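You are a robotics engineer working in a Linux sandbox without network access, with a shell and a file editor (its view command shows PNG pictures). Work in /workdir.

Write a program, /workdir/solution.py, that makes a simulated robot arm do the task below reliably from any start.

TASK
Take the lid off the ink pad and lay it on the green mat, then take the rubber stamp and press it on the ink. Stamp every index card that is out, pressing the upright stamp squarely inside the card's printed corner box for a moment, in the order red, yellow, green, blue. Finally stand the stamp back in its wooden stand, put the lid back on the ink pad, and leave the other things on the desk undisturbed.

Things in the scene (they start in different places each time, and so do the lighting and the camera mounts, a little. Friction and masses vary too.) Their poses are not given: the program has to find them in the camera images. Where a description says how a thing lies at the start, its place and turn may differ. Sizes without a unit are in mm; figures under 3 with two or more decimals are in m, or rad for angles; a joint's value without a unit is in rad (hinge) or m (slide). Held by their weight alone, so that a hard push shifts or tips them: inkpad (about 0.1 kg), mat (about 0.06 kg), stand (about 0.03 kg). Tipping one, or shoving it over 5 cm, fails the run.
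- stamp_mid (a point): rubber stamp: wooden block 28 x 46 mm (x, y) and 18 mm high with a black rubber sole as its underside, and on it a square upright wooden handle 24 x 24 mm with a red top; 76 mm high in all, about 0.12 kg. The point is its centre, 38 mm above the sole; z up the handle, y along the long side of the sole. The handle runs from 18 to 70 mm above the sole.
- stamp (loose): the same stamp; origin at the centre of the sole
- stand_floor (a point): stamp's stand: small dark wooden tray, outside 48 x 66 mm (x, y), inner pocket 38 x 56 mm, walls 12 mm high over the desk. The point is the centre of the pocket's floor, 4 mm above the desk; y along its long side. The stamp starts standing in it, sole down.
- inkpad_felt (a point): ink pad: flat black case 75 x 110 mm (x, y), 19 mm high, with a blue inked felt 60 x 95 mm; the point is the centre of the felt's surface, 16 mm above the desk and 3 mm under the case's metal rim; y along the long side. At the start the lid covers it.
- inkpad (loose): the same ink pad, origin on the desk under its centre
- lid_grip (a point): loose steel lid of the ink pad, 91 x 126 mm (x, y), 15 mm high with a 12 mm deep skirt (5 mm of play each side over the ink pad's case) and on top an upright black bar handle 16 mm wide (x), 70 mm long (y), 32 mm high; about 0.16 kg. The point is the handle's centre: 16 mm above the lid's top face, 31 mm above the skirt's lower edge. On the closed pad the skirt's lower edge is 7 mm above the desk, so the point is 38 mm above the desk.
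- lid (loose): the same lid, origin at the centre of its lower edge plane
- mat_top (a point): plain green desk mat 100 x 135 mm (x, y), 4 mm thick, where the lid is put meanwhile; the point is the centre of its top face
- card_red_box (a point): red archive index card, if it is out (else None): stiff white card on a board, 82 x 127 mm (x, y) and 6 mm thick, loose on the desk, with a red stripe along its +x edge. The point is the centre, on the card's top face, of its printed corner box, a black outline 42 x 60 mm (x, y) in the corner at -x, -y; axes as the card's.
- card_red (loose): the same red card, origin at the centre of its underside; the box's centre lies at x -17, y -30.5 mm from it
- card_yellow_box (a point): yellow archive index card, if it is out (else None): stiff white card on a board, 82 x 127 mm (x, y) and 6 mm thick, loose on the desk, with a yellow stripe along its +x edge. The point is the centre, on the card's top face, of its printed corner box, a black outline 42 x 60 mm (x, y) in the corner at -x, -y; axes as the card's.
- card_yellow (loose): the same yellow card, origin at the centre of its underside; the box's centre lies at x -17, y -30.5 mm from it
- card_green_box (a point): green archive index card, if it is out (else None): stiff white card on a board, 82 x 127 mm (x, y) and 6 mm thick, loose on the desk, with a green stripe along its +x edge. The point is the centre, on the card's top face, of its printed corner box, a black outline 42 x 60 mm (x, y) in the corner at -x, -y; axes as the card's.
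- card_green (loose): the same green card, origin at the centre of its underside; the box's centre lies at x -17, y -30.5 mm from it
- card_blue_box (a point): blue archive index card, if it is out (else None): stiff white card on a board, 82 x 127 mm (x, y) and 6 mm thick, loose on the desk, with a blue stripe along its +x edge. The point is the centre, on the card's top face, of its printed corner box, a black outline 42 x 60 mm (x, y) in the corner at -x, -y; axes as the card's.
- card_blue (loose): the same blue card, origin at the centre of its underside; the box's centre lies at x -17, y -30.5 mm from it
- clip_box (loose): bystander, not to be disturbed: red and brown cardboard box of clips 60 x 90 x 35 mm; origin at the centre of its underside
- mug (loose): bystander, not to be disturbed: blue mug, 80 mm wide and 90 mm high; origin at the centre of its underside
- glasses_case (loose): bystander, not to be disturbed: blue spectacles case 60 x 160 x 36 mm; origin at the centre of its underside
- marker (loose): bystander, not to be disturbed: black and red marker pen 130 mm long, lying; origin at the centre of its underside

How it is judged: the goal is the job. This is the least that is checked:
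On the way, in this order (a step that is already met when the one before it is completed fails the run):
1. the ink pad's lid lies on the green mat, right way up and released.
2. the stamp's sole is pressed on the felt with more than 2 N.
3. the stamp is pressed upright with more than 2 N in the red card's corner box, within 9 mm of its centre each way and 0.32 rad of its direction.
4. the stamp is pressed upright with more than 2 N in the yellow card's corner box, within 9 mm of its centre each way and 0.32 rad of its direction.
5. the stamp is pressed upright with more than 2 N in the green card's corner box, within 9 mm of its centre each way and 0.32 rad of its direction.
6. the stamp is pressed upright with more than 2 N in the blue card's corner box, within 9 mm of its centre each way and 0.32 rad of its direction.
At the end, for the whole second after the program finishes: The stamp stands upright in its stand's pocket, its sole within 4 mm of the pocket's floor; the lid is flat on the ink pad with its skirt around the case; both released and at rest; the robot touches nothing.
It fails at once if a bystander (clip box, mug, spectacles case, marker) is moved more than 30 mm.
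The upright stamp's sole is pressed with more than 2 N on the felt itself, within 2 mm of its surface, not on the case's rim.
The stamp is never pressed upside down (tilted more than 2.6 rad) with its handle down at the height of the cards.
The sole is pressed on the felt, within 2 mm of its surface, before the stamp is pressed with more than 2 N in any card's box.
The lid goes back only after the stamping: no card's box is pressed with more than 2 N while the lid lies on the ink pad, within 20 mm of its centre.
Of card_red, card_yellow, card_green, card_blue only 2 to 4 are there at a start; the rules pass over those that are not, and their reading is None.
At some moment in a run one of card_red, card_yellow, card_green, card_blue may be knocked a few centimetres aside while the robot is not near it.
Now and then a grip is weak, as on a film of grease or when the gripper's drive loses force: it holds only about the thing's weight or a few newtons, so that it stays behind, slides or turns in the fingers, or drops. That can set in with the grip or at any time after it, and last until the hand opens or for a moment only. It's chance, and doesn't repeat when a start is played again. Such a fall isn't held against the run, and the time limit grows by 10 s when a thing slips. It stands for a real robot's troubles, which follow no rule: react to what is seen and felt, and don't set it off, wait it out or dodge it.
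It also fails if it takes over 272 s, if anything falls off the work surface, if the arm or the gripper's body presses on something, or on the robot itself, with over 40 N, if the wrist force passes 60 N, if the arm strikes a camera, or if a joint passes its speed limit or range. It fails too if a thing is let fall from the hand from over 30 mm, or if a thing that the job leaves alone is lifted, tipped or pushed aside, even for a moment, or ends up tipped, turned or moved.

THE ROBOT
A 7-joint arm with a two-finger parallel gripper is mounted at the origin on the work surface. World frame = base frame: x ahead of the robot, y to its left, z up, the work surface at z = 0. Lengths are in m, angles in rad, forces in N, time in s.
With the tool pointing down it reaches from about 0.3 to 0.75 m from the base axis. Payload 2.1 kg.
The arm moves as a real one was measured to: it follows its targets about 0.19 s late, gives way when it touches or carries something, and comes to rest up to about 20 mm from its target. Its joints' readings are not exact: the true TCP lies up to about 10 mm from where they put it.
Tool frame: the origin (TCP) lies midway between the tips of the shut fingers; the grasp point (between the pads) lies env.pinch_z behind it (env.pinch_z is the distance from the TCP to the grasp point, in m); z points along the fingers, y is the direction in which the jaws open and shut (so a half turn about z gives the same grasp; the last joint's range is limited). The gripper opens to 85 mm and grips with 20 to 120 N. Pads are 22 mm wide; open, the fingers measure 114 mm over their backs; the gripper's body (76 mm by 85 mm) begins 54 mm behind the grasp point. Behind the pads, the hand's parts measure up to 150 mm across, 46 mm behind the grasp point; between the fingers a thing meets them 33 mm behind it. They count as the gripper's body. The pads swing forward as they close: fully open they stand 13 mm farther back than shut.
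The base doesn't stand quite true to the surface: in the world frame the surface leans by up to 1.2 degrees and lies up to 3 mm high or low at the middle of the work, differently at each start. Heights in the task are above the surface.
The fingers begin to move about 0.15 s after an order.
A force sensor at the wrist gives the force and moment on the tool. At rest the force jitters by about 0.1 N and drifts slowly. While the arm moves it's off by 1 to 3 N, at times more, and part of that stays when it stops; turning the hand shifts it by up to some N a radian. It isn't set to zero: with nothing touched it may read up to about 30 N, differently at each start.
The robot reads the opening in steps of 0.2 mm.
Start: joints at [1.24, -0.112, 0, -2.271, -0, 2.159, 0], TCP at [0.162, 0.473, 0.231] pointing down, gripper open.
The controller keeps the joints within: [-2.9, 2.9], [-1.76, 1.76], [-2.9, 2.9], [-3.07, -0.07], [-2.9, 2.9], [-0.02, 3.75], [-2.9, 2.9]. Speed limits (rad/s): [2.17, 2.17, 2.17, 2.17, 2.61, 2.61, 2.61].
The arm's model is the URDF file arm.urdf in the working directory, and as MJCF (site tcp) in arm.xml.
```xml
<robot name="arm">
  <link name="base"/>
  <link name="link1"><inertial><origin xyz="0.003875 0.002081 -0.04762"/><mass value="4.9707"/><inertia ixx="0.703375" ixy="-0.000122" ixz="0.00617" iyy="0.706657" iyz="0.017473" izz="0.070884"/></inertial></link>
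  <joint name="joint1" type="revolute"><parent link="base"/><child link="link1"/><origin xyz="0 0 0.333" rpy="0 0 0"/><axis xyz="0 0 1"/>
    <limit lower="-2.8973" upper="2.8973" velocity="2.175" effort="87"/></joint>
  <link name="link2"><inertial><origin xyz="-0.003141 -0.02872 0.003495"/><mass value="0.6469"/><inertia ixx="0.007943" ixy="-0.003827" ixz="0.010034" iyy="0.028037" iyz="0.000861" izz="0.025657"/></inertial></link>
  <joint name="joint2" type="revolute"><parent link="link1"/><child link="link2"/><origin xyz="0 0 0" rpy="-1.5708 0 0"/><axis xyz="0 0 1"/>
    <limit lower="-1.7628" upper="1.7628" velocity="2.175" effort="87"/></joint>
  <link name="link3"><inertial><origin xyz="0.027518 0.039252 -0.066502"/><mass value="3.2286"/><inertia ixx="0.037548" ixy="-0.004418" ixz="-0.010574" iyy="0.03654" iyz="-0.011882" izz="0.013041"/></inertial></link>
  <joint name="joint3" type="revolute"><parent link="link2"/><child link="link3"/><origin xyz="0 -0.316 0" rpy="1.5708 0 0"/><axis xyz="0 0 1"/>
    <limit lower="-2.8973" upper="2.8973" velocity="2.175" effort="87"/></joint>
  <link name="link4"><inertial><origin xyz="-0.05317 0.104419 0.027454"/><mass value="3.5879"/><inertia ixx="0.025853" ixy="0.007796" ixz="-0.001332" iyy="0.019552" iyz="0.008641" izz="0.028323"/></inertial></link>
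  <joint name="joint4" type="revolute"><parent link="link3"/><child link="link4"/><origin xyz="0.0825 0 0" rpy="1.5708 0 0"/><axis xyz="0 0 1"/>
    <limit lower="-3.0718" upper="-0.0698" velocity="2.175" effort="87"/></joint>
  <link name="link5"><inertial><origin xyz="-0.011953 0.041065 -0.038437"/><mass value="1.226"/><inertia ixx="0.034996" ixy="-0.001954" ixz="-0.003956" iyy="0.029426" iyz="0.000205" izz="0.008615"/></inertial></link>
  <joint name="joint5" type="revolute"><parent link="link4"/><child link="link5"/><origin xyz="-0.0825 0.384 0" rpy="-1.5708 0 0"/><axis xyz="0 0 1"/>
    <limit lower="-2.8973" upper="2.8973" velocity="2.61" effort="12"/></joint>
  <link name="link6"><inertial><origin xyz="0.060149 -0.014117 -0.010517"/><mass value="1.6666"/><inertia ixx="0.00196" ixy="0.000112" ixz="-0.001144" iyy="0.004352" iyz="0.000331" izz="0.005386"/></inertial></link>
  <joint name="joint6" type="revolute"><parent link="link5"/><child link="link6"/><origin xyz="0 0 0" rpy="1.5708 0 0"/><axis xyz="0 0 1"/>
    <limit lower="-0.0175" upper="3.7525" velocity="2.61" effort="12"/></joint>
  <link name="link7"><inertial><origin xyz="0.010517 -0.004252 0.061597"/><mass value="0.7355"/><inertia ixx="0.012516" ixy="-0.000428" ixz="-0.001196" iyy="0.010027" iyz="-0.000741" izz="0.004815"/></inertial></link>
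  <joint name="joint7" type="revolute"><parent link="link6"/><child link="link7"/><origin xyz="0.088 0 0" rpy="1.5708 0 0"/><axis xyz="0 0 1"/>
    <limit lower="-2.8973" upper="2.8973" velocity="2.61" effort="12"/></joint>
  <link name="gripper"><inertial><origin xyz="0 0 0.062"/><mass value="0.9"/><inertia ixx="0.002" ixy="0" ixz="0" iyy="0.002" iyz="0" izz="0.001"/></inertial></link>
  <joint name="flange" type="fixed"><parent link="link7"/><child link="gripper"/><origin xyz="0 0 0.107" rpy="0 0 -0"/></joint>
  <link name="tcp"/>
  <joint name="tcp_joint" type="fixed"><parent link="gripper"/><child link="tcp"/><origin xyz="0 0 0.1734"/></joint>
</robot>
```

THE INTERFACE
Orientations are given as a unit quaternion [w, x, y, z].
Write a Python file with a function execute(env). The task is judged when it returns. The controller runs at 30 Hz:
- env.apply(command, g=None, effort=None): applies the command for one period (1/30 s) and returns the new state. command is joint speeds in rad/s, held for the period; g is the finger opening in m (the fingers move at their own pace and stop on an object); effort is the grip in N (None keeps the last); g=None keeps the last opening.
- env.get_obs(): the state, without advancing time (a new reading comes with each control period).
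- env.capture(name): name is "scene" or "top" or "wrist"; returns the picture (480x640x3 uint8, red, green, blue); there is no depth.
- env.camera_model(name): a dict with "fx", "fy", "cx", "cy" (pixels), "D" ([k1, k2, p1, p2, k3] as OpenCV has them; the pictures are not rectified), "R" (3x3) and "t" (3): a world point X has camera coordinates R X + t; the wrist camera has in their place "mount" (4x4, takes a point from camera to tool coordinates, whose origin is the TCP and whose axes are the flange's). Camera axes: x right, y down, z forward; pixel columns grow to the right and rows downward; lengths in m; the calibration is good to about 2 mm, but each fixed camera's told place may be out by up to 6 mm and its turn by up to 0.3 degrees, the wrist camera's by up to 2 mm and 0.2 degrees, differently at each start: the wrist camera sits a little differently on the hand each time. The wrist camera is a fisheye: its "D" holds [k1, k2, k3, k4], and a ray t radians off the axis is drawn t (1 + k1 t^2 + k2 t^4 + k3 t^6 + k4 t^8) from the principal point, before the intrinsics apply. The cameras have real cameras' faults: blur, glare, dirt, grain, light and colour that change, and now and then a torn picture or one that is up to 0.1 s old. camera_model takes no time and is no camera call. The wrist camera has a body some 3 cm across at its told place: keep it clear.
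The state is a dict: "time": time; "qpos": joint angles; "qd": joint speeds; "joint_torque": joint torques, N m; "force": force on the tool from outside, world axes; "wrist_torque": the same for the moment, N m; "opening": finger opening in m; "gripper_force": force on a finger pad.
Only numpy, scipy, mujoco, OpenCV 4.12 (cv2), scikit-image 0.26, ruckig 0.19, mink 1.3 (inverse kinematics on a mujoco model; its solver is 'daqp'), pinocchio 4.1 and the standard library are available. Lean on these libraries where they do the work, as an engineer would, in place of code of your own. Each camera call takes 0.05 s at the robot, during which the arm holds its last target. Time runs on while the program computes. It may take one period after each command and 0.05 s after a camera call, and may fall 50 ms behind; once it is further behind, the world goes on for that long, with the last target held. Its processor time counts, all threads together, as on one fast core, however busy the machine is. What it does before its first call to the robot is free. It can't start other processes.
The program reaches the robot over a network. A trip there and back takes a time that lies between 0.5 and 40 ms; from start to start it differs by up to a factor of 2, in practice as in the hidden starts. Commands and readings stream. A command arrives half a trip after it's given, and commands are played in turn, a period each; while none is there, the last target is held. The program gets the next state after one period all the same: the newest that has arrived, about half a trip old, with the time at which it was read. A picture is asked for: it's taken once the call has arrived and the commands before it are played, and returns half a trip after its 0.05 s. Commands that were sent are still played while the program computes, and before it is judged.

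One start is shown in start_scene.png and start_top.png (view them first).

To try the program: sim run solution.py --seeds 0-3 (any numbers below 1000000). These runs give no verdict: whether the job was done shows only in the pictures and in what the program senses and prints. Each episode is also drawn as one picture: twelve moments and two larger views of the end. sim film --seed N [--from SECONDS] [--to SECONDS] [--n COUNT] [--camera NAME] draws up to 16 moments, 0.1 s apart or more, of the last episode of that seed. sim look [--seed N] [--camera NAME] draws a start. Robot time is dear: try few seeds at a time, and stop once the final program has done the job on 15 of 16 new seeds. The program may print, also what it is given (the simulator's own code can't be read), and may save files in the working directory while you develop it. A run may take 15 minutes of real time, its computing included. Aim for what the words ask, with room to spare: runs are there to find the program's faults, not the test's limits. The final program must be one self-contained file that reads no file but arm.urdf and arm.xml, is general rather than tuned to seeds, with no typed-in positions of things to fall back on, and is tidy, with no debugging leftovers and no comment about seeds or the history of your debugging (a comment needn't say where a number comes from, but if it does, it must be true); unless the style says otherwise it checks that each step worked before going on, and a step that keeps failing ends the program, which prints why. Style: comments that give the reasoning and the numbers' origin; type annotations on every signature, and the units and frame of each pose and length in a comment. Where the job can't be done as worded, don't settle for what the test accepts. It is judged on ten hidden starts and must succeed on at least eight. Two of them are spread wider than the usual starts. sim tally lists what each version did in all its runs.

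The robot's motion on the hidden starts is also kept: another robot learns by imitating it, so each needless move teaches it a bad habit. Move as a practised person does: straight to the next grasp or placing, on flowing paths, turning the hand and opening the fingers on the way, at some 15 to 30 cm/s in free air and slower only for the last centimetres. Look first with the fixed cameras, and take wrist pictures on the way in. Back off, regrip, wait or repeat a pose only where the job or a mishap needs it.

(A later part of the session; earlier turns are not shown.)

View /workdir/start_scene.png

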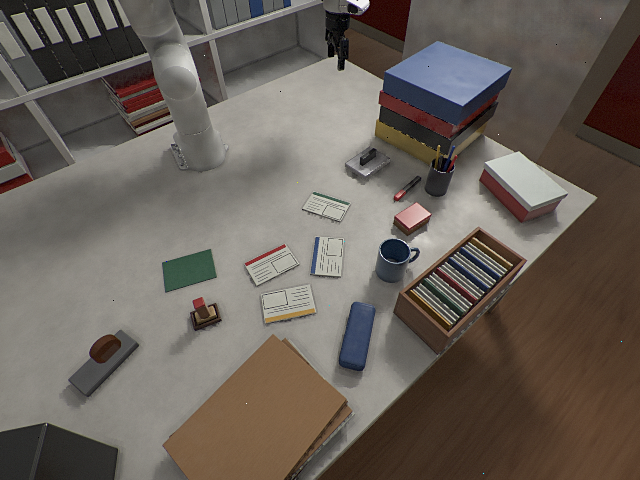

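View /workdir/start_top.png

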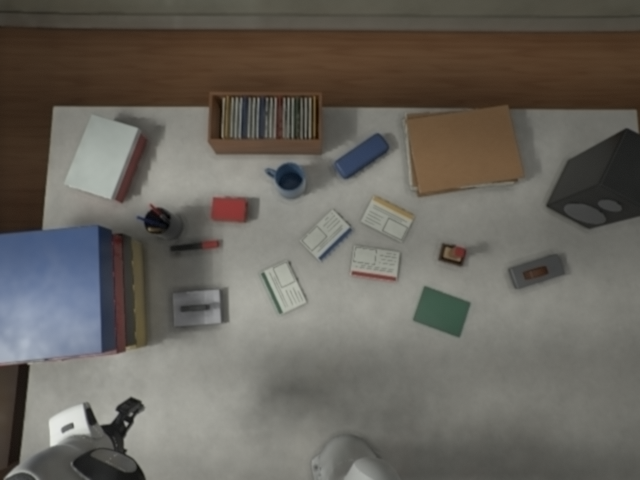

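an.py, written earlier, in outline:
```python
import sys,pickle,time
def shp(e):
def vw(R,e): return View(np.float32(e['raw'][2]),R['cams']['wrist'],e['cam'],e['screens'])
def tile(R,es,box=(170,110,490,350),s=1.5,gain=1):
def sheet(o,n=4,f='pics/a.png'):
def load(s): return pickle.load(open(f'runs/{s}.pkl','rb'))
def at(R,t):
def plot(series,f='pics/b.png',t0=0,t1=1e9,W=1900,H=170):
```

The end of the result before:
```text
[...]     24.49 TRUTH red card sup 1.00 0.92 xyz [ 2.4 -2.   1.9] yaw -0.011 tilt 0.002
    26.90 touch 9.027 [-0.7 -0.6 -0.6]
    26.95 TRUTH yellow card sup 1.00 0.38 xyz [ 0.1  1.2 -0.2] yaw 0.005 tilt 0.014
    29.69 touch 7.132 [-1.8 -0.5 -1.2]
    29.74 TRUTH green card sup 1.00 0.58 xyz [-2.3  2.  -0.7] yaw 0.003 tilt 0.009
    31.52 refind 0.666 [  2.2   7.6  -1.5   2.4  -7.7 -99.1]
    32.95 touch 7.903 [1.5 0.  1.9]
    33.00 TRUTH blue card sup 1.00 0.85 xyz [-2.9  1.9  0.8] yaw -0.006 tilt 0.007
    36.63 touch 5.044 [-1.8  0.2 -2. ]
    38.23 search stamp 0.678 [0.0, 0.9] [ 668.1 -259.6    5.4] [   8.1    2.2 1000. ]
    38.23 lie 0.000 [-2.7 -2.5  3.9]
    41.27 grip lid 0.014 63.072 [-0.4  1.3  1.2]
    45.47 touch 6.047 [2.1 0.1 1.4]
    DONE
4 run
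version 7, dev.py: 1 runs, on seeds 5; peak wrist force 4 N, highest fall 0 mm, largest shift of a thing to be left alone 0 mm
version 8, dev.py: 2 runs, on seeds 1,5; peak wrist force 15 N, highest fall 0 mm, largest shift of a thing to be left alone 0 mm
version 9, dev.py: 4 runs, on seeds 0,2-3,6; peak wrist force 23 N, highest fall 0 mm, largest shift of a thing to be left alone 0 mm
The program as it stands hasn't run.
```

```bash
cd /workdir; ls runs; sed -n '/18.54 touch/,/24.44/p;/29.74/,/32.95/p' runs/6.txt | grep -v held | cut -c1-120; python - <<'E'
from an import *
R=load(6)
ts=sorted({e['t'] for e in R['ev'] if 19<e['t']<21.3 or 30.5<e['t']<32})
sheet([tile(R,at(R,t),(0,0,640,480),.75) for t in ts]);motion(R)
E
```

View /workdir/pics/a.png

View /workdir/pics/b.png

```bash
cd /workdir; sim film --seed 3 --from 20 --to 26 --n 8 --camera scene
```

```text
0.pkl
0.txt
1.pkl
1.txt
2.pkl
2.txt
4.pkl
4.txt
5.pkl
5.txt
6.pkl
6.txt
    18.54 touch 7.135900817737639 [0.7 0.3 5.5]
    20.12 look red card 0.00 [0.0, 0.0, 0.0, 0.0, 0.0, 0.0] chi 0 sp 7.5 v 275
    20.44 look red card 0.00 [0.4, -0.2, 0.0, 0.0, 0.1, 0.2] chi 0 sp 4.6 v 140
    20.69 look red card 0.02 [0.8, 0.0, 0.2, -0.1, 0.1, 0.2] chi 0 sp 3.2 v 21
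    20.69 refind 0.0 [-542.6  -24.1   -1.2    3.7   -5.5  157.4]
    20.95 look red card 0.01 [-0.1, -0.1, 0.1, -0.0, 0.0, -0.2] chi 0 sp 3.2 v 2
    20.95 refind 0.0 [-542.6  -24.1   -1.2    3.7   -5.5  157.4]
    21.20 look red card 0.00 [1.3, -0.2, 0.1, -0.1, 0.2, 0.6] chi 0 sp 3.2 v 0
    21.20 refind 0.0 [-542.6  -24.1   -1.2    3.7   -5.5  157.4]
    22.48 search red card 0.7067977437433207 [0.39, 0.81] [552.4  71.    0.1] [   0.    -0.1 1000. ]
    22.73 look red card 1.00 [4.2, -4.2, -1.0, 0.3, 0.9, -8.7] chi 1 sp 7.4 v 3
    23.07 look red card 1.00 [-0.2, 0.4, -0.3, -0.1, 0.3, -1.3] chi 0 sp 3.6 v 97
    24.44 touch 8.286487824734511 [0.8 0.4 2.7]
    29.74 TRUTH green card sup 1.00 0.58 xyz [-2.3  2.  -0.7] yaw 0.003 tilt 0.009
    31.52 look blue card 1.00 [2.2, 6.2, -0.3, -8.5, -0.9, -84.3] chi 36 sp 5.8 v 268
    31.52 refind 0.6666666666666666 [  2.2   7.6  -1.5   2.4  -7.7 -99.1]
    31.52 look blue card 0.83 [0.2, -0.7, -0.2, -2.5, 1.3, 0.5] chi 0 sp 8.6 v 268
    31.92 look blue card 1.00 [-0.7, 0.9, 0.9, 0.7, -0.8, 14.9] chi 1 sp 5.2 v 130
    32.95 touch 7.9038266894088425 [1.5 0.  1.9]
```

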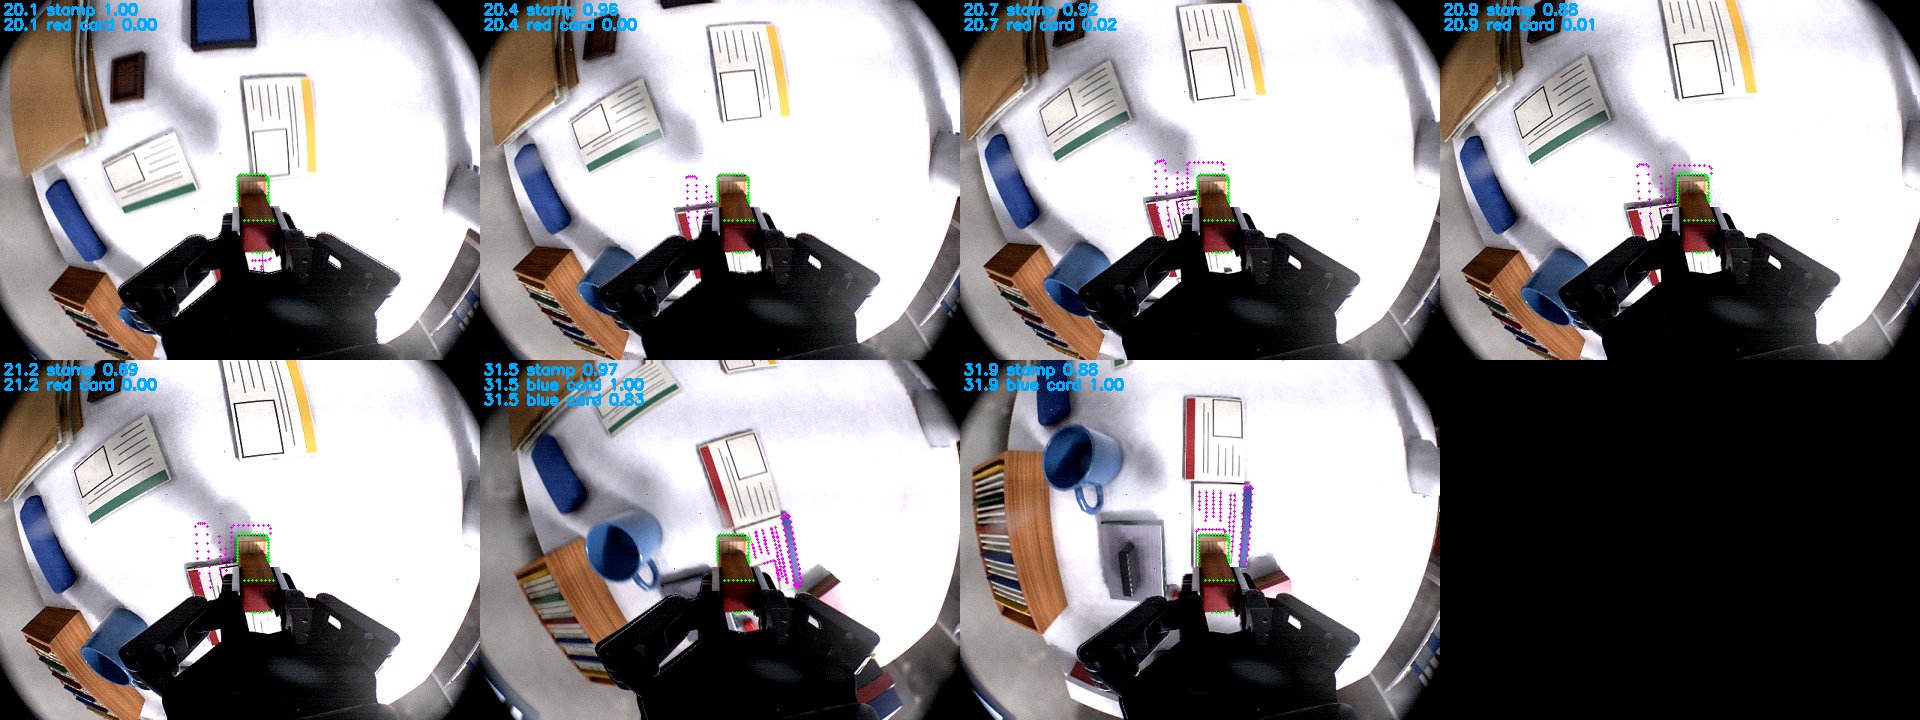

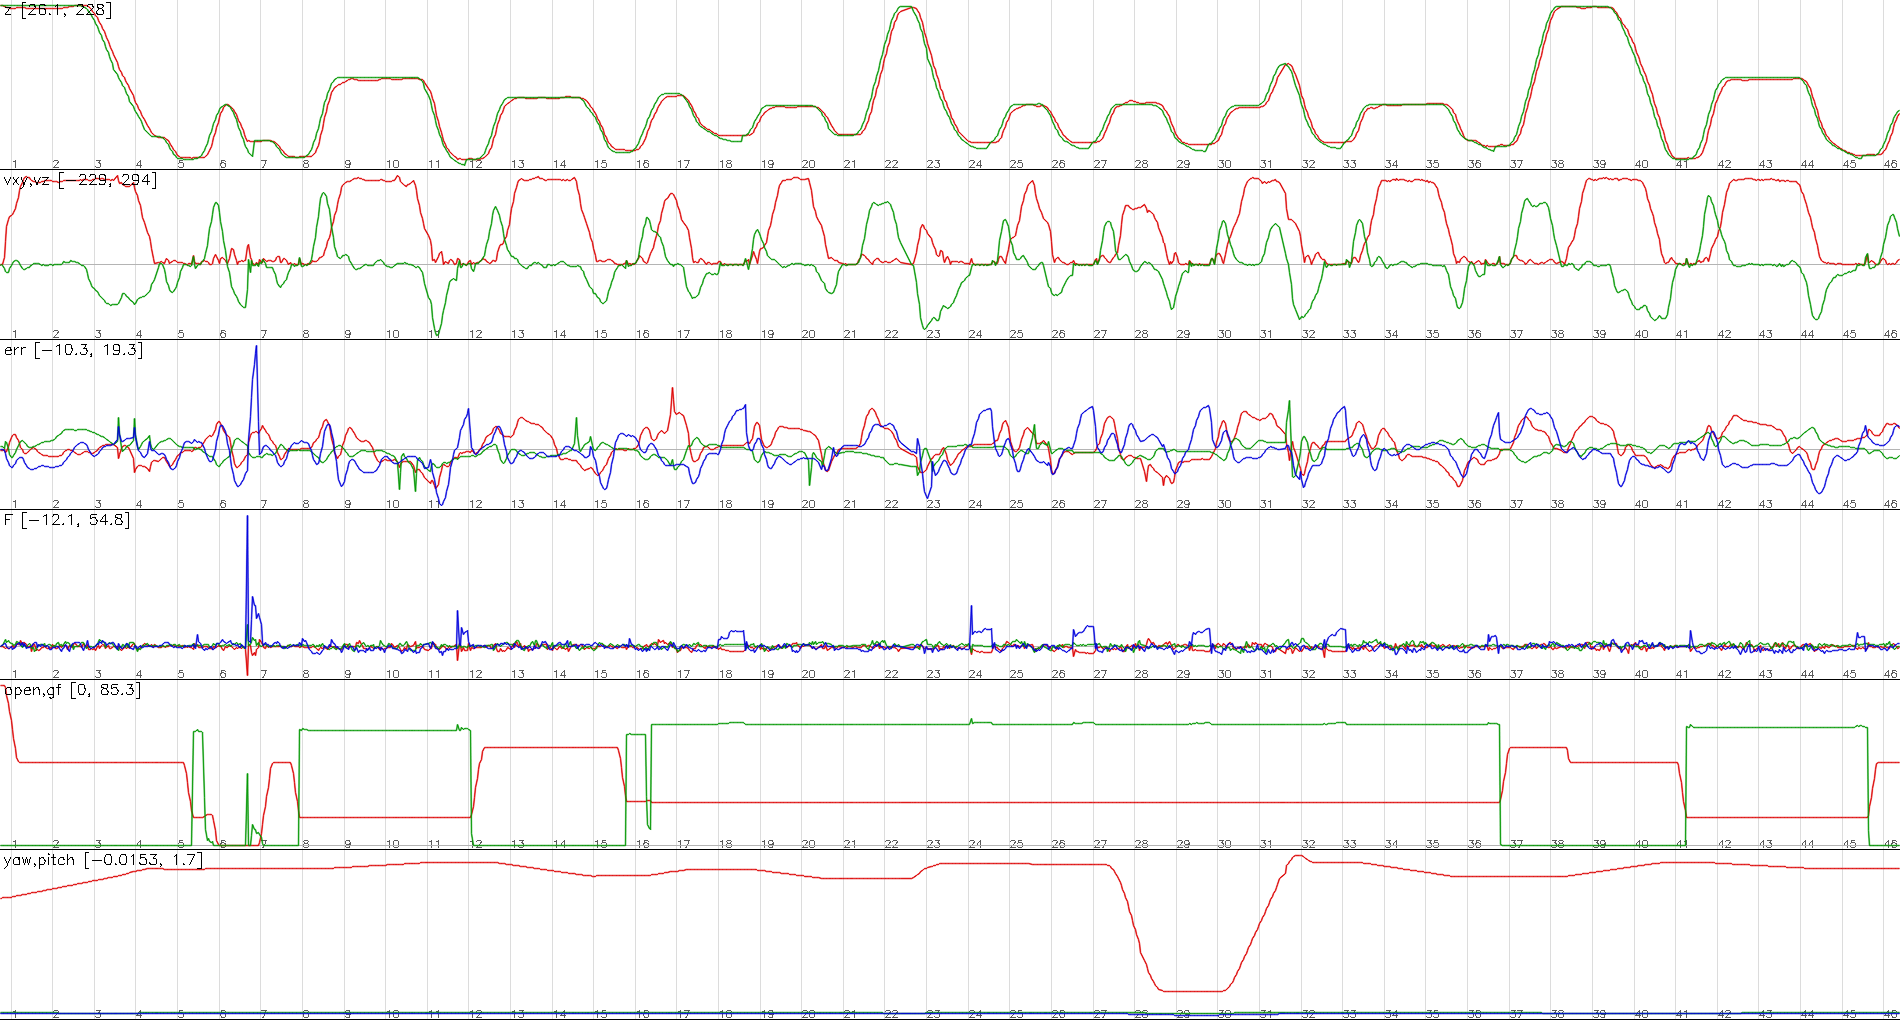

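```text
picture: /workdir/pics/part_1_3.png
```

View /workdir/pics/part_1_3.png

```bash
cd /workdir; sed -n '/def clear_height/,/def sink_onto/p' src/d_job.py
```

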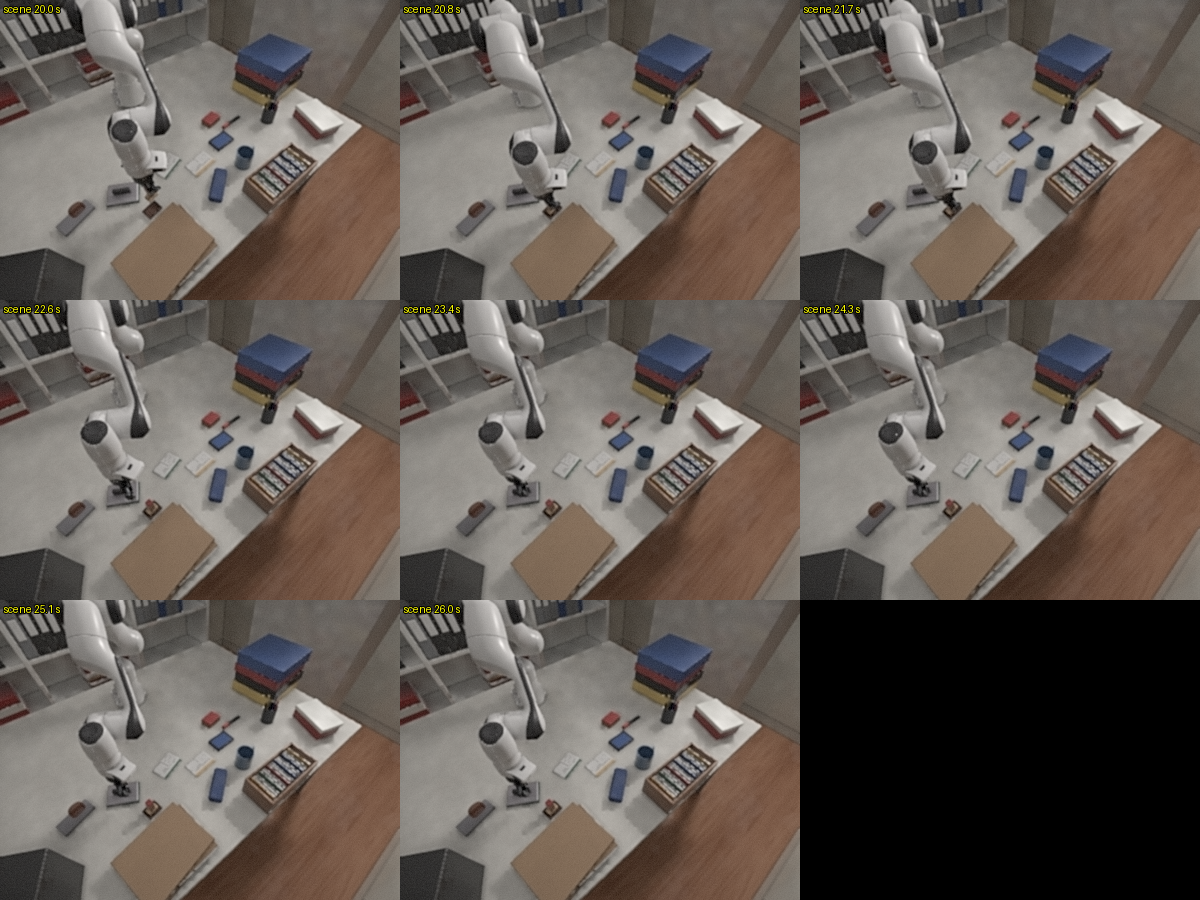

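```text
    def clear_height(self, start: Array, end: Array) -> float:
        """Lowest safe TCP height (m, by the readings) between two points (x, y; m, world frame)."""
        desk = max(self.on_desk(start)[2, 3], self.on_desk(end)[2, 3])
        radius, below = 0.05, 0.0
        if self.load:
            corners = self.load.corners(tool_pose(np.r_[0, 0, 0, self.arm.aim[3:]]) @ self.held)
            radius, below = max(radius, np.linalg.norm(corners[:, :2], axis=1).max()), -corners[:, 2].min()
        obstacles = [(mug, 0.06, desk + 0.09) for mug in self.mugs]
        obstacles += [(thing.pose[:2, 3], 0.035, thing.top) for thing in (self.lid, self.stamp) if thing is not self.load]
        way, length = unit(end - start), norm(end - start)
        top = desk + 0.036  # The clip box and the spectacles case may be anywhere.
        for centre, size, height in obstacles:
            along = (centre - start) @ way
            if -0.04 < along < length + 0.04 and norm(centre - start - np.clip(along, 0, length) * way) < size + radius:
                top = max(top, height)
        margin = 0.038 if self.load and self.slipping else 0.018  # A sliding load hangs lower.
        return top + margin + below + self.arm.tool[2, 3] - self.map.tool[2, 3]

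    def approach(self, thing: Thing | None, goal: Callable[[], Array], gate: float) -> None:
        """Rise, travel and come down over a goal in one arc, looking at the thing on the way in.

        goal gives the tool coordinates by the latest estimate. The TCP stays gate (m) above it
        until it is in line and the thing's pose is sure; the arm is left still sinking."""
        arm, start = self.arm, self.arm.aim.copy()
        looks = [0.08, 0.012] if thing else []  # Distances to go (m) at which to take a picture.
        if thing and self.map.doubt(thing) > 0.004:
            looks.insert(0, 0.18)
        sure, last_look, extra_looks, leaving, peak = thing is None, -np.inf, 0, True, start[2]
        while True:
            target, here = goal(), arm.aim[:2]
            away = max(norm(target[:2] - here), 0.1 * np.abs(target[3:] - arm.aim[3:]).max())
            target[2] += gate
            if away > 0.03:  # Hold the height over what lies ahead; from above it, glide down.
                cruise = max(self.clear_height(here, target[:2]), target[2] + 0.015)
                peak = max(peak, min(cruise, arm.aim[2]))
                target[2] = max(cruise, min(peak, cruise + 0.45 * (away - 0.05)))
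            if leaving:
                # Sideways motion starts so gently that the hand gains 35 mm before it gets anywhere.
                near = self.clear_height(here, here + min(0.05, away) * unit(target[:2] - here)) - 0.035
                leaving = arm.aim[2] < max(self.free_height, near if away > 0.03 else 0.0)
                if leaving:
                    target = np.r_[start[:2], max(target[2], self.free_height + 0.015), start[3:]]
                else:
                    self.taken_at = None
            elif (away < looks[0] if looks else not sure) and arm.obs["time"] > last_look + 0.15:
                extra_looks += not looks
                looks = [distance for distance in looks[1:] if distance < away or distance == looks[-1]]
                sure, last_look = self.look(thing), arm.obs["time"]
                if extra_looks >= 3 and not sure:
                    if thing in self.cards:
                        raise OutOfSight(thing)
                    sure = True  # The map's estimate stands; touch will tell if it was wrong.
            if not leaving and not looks and sure and away < 0.008:
                return
            self.step(target)

    def sink_onto(self, target: Array, rim: float, force: float, dwell: float) -> float:
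```

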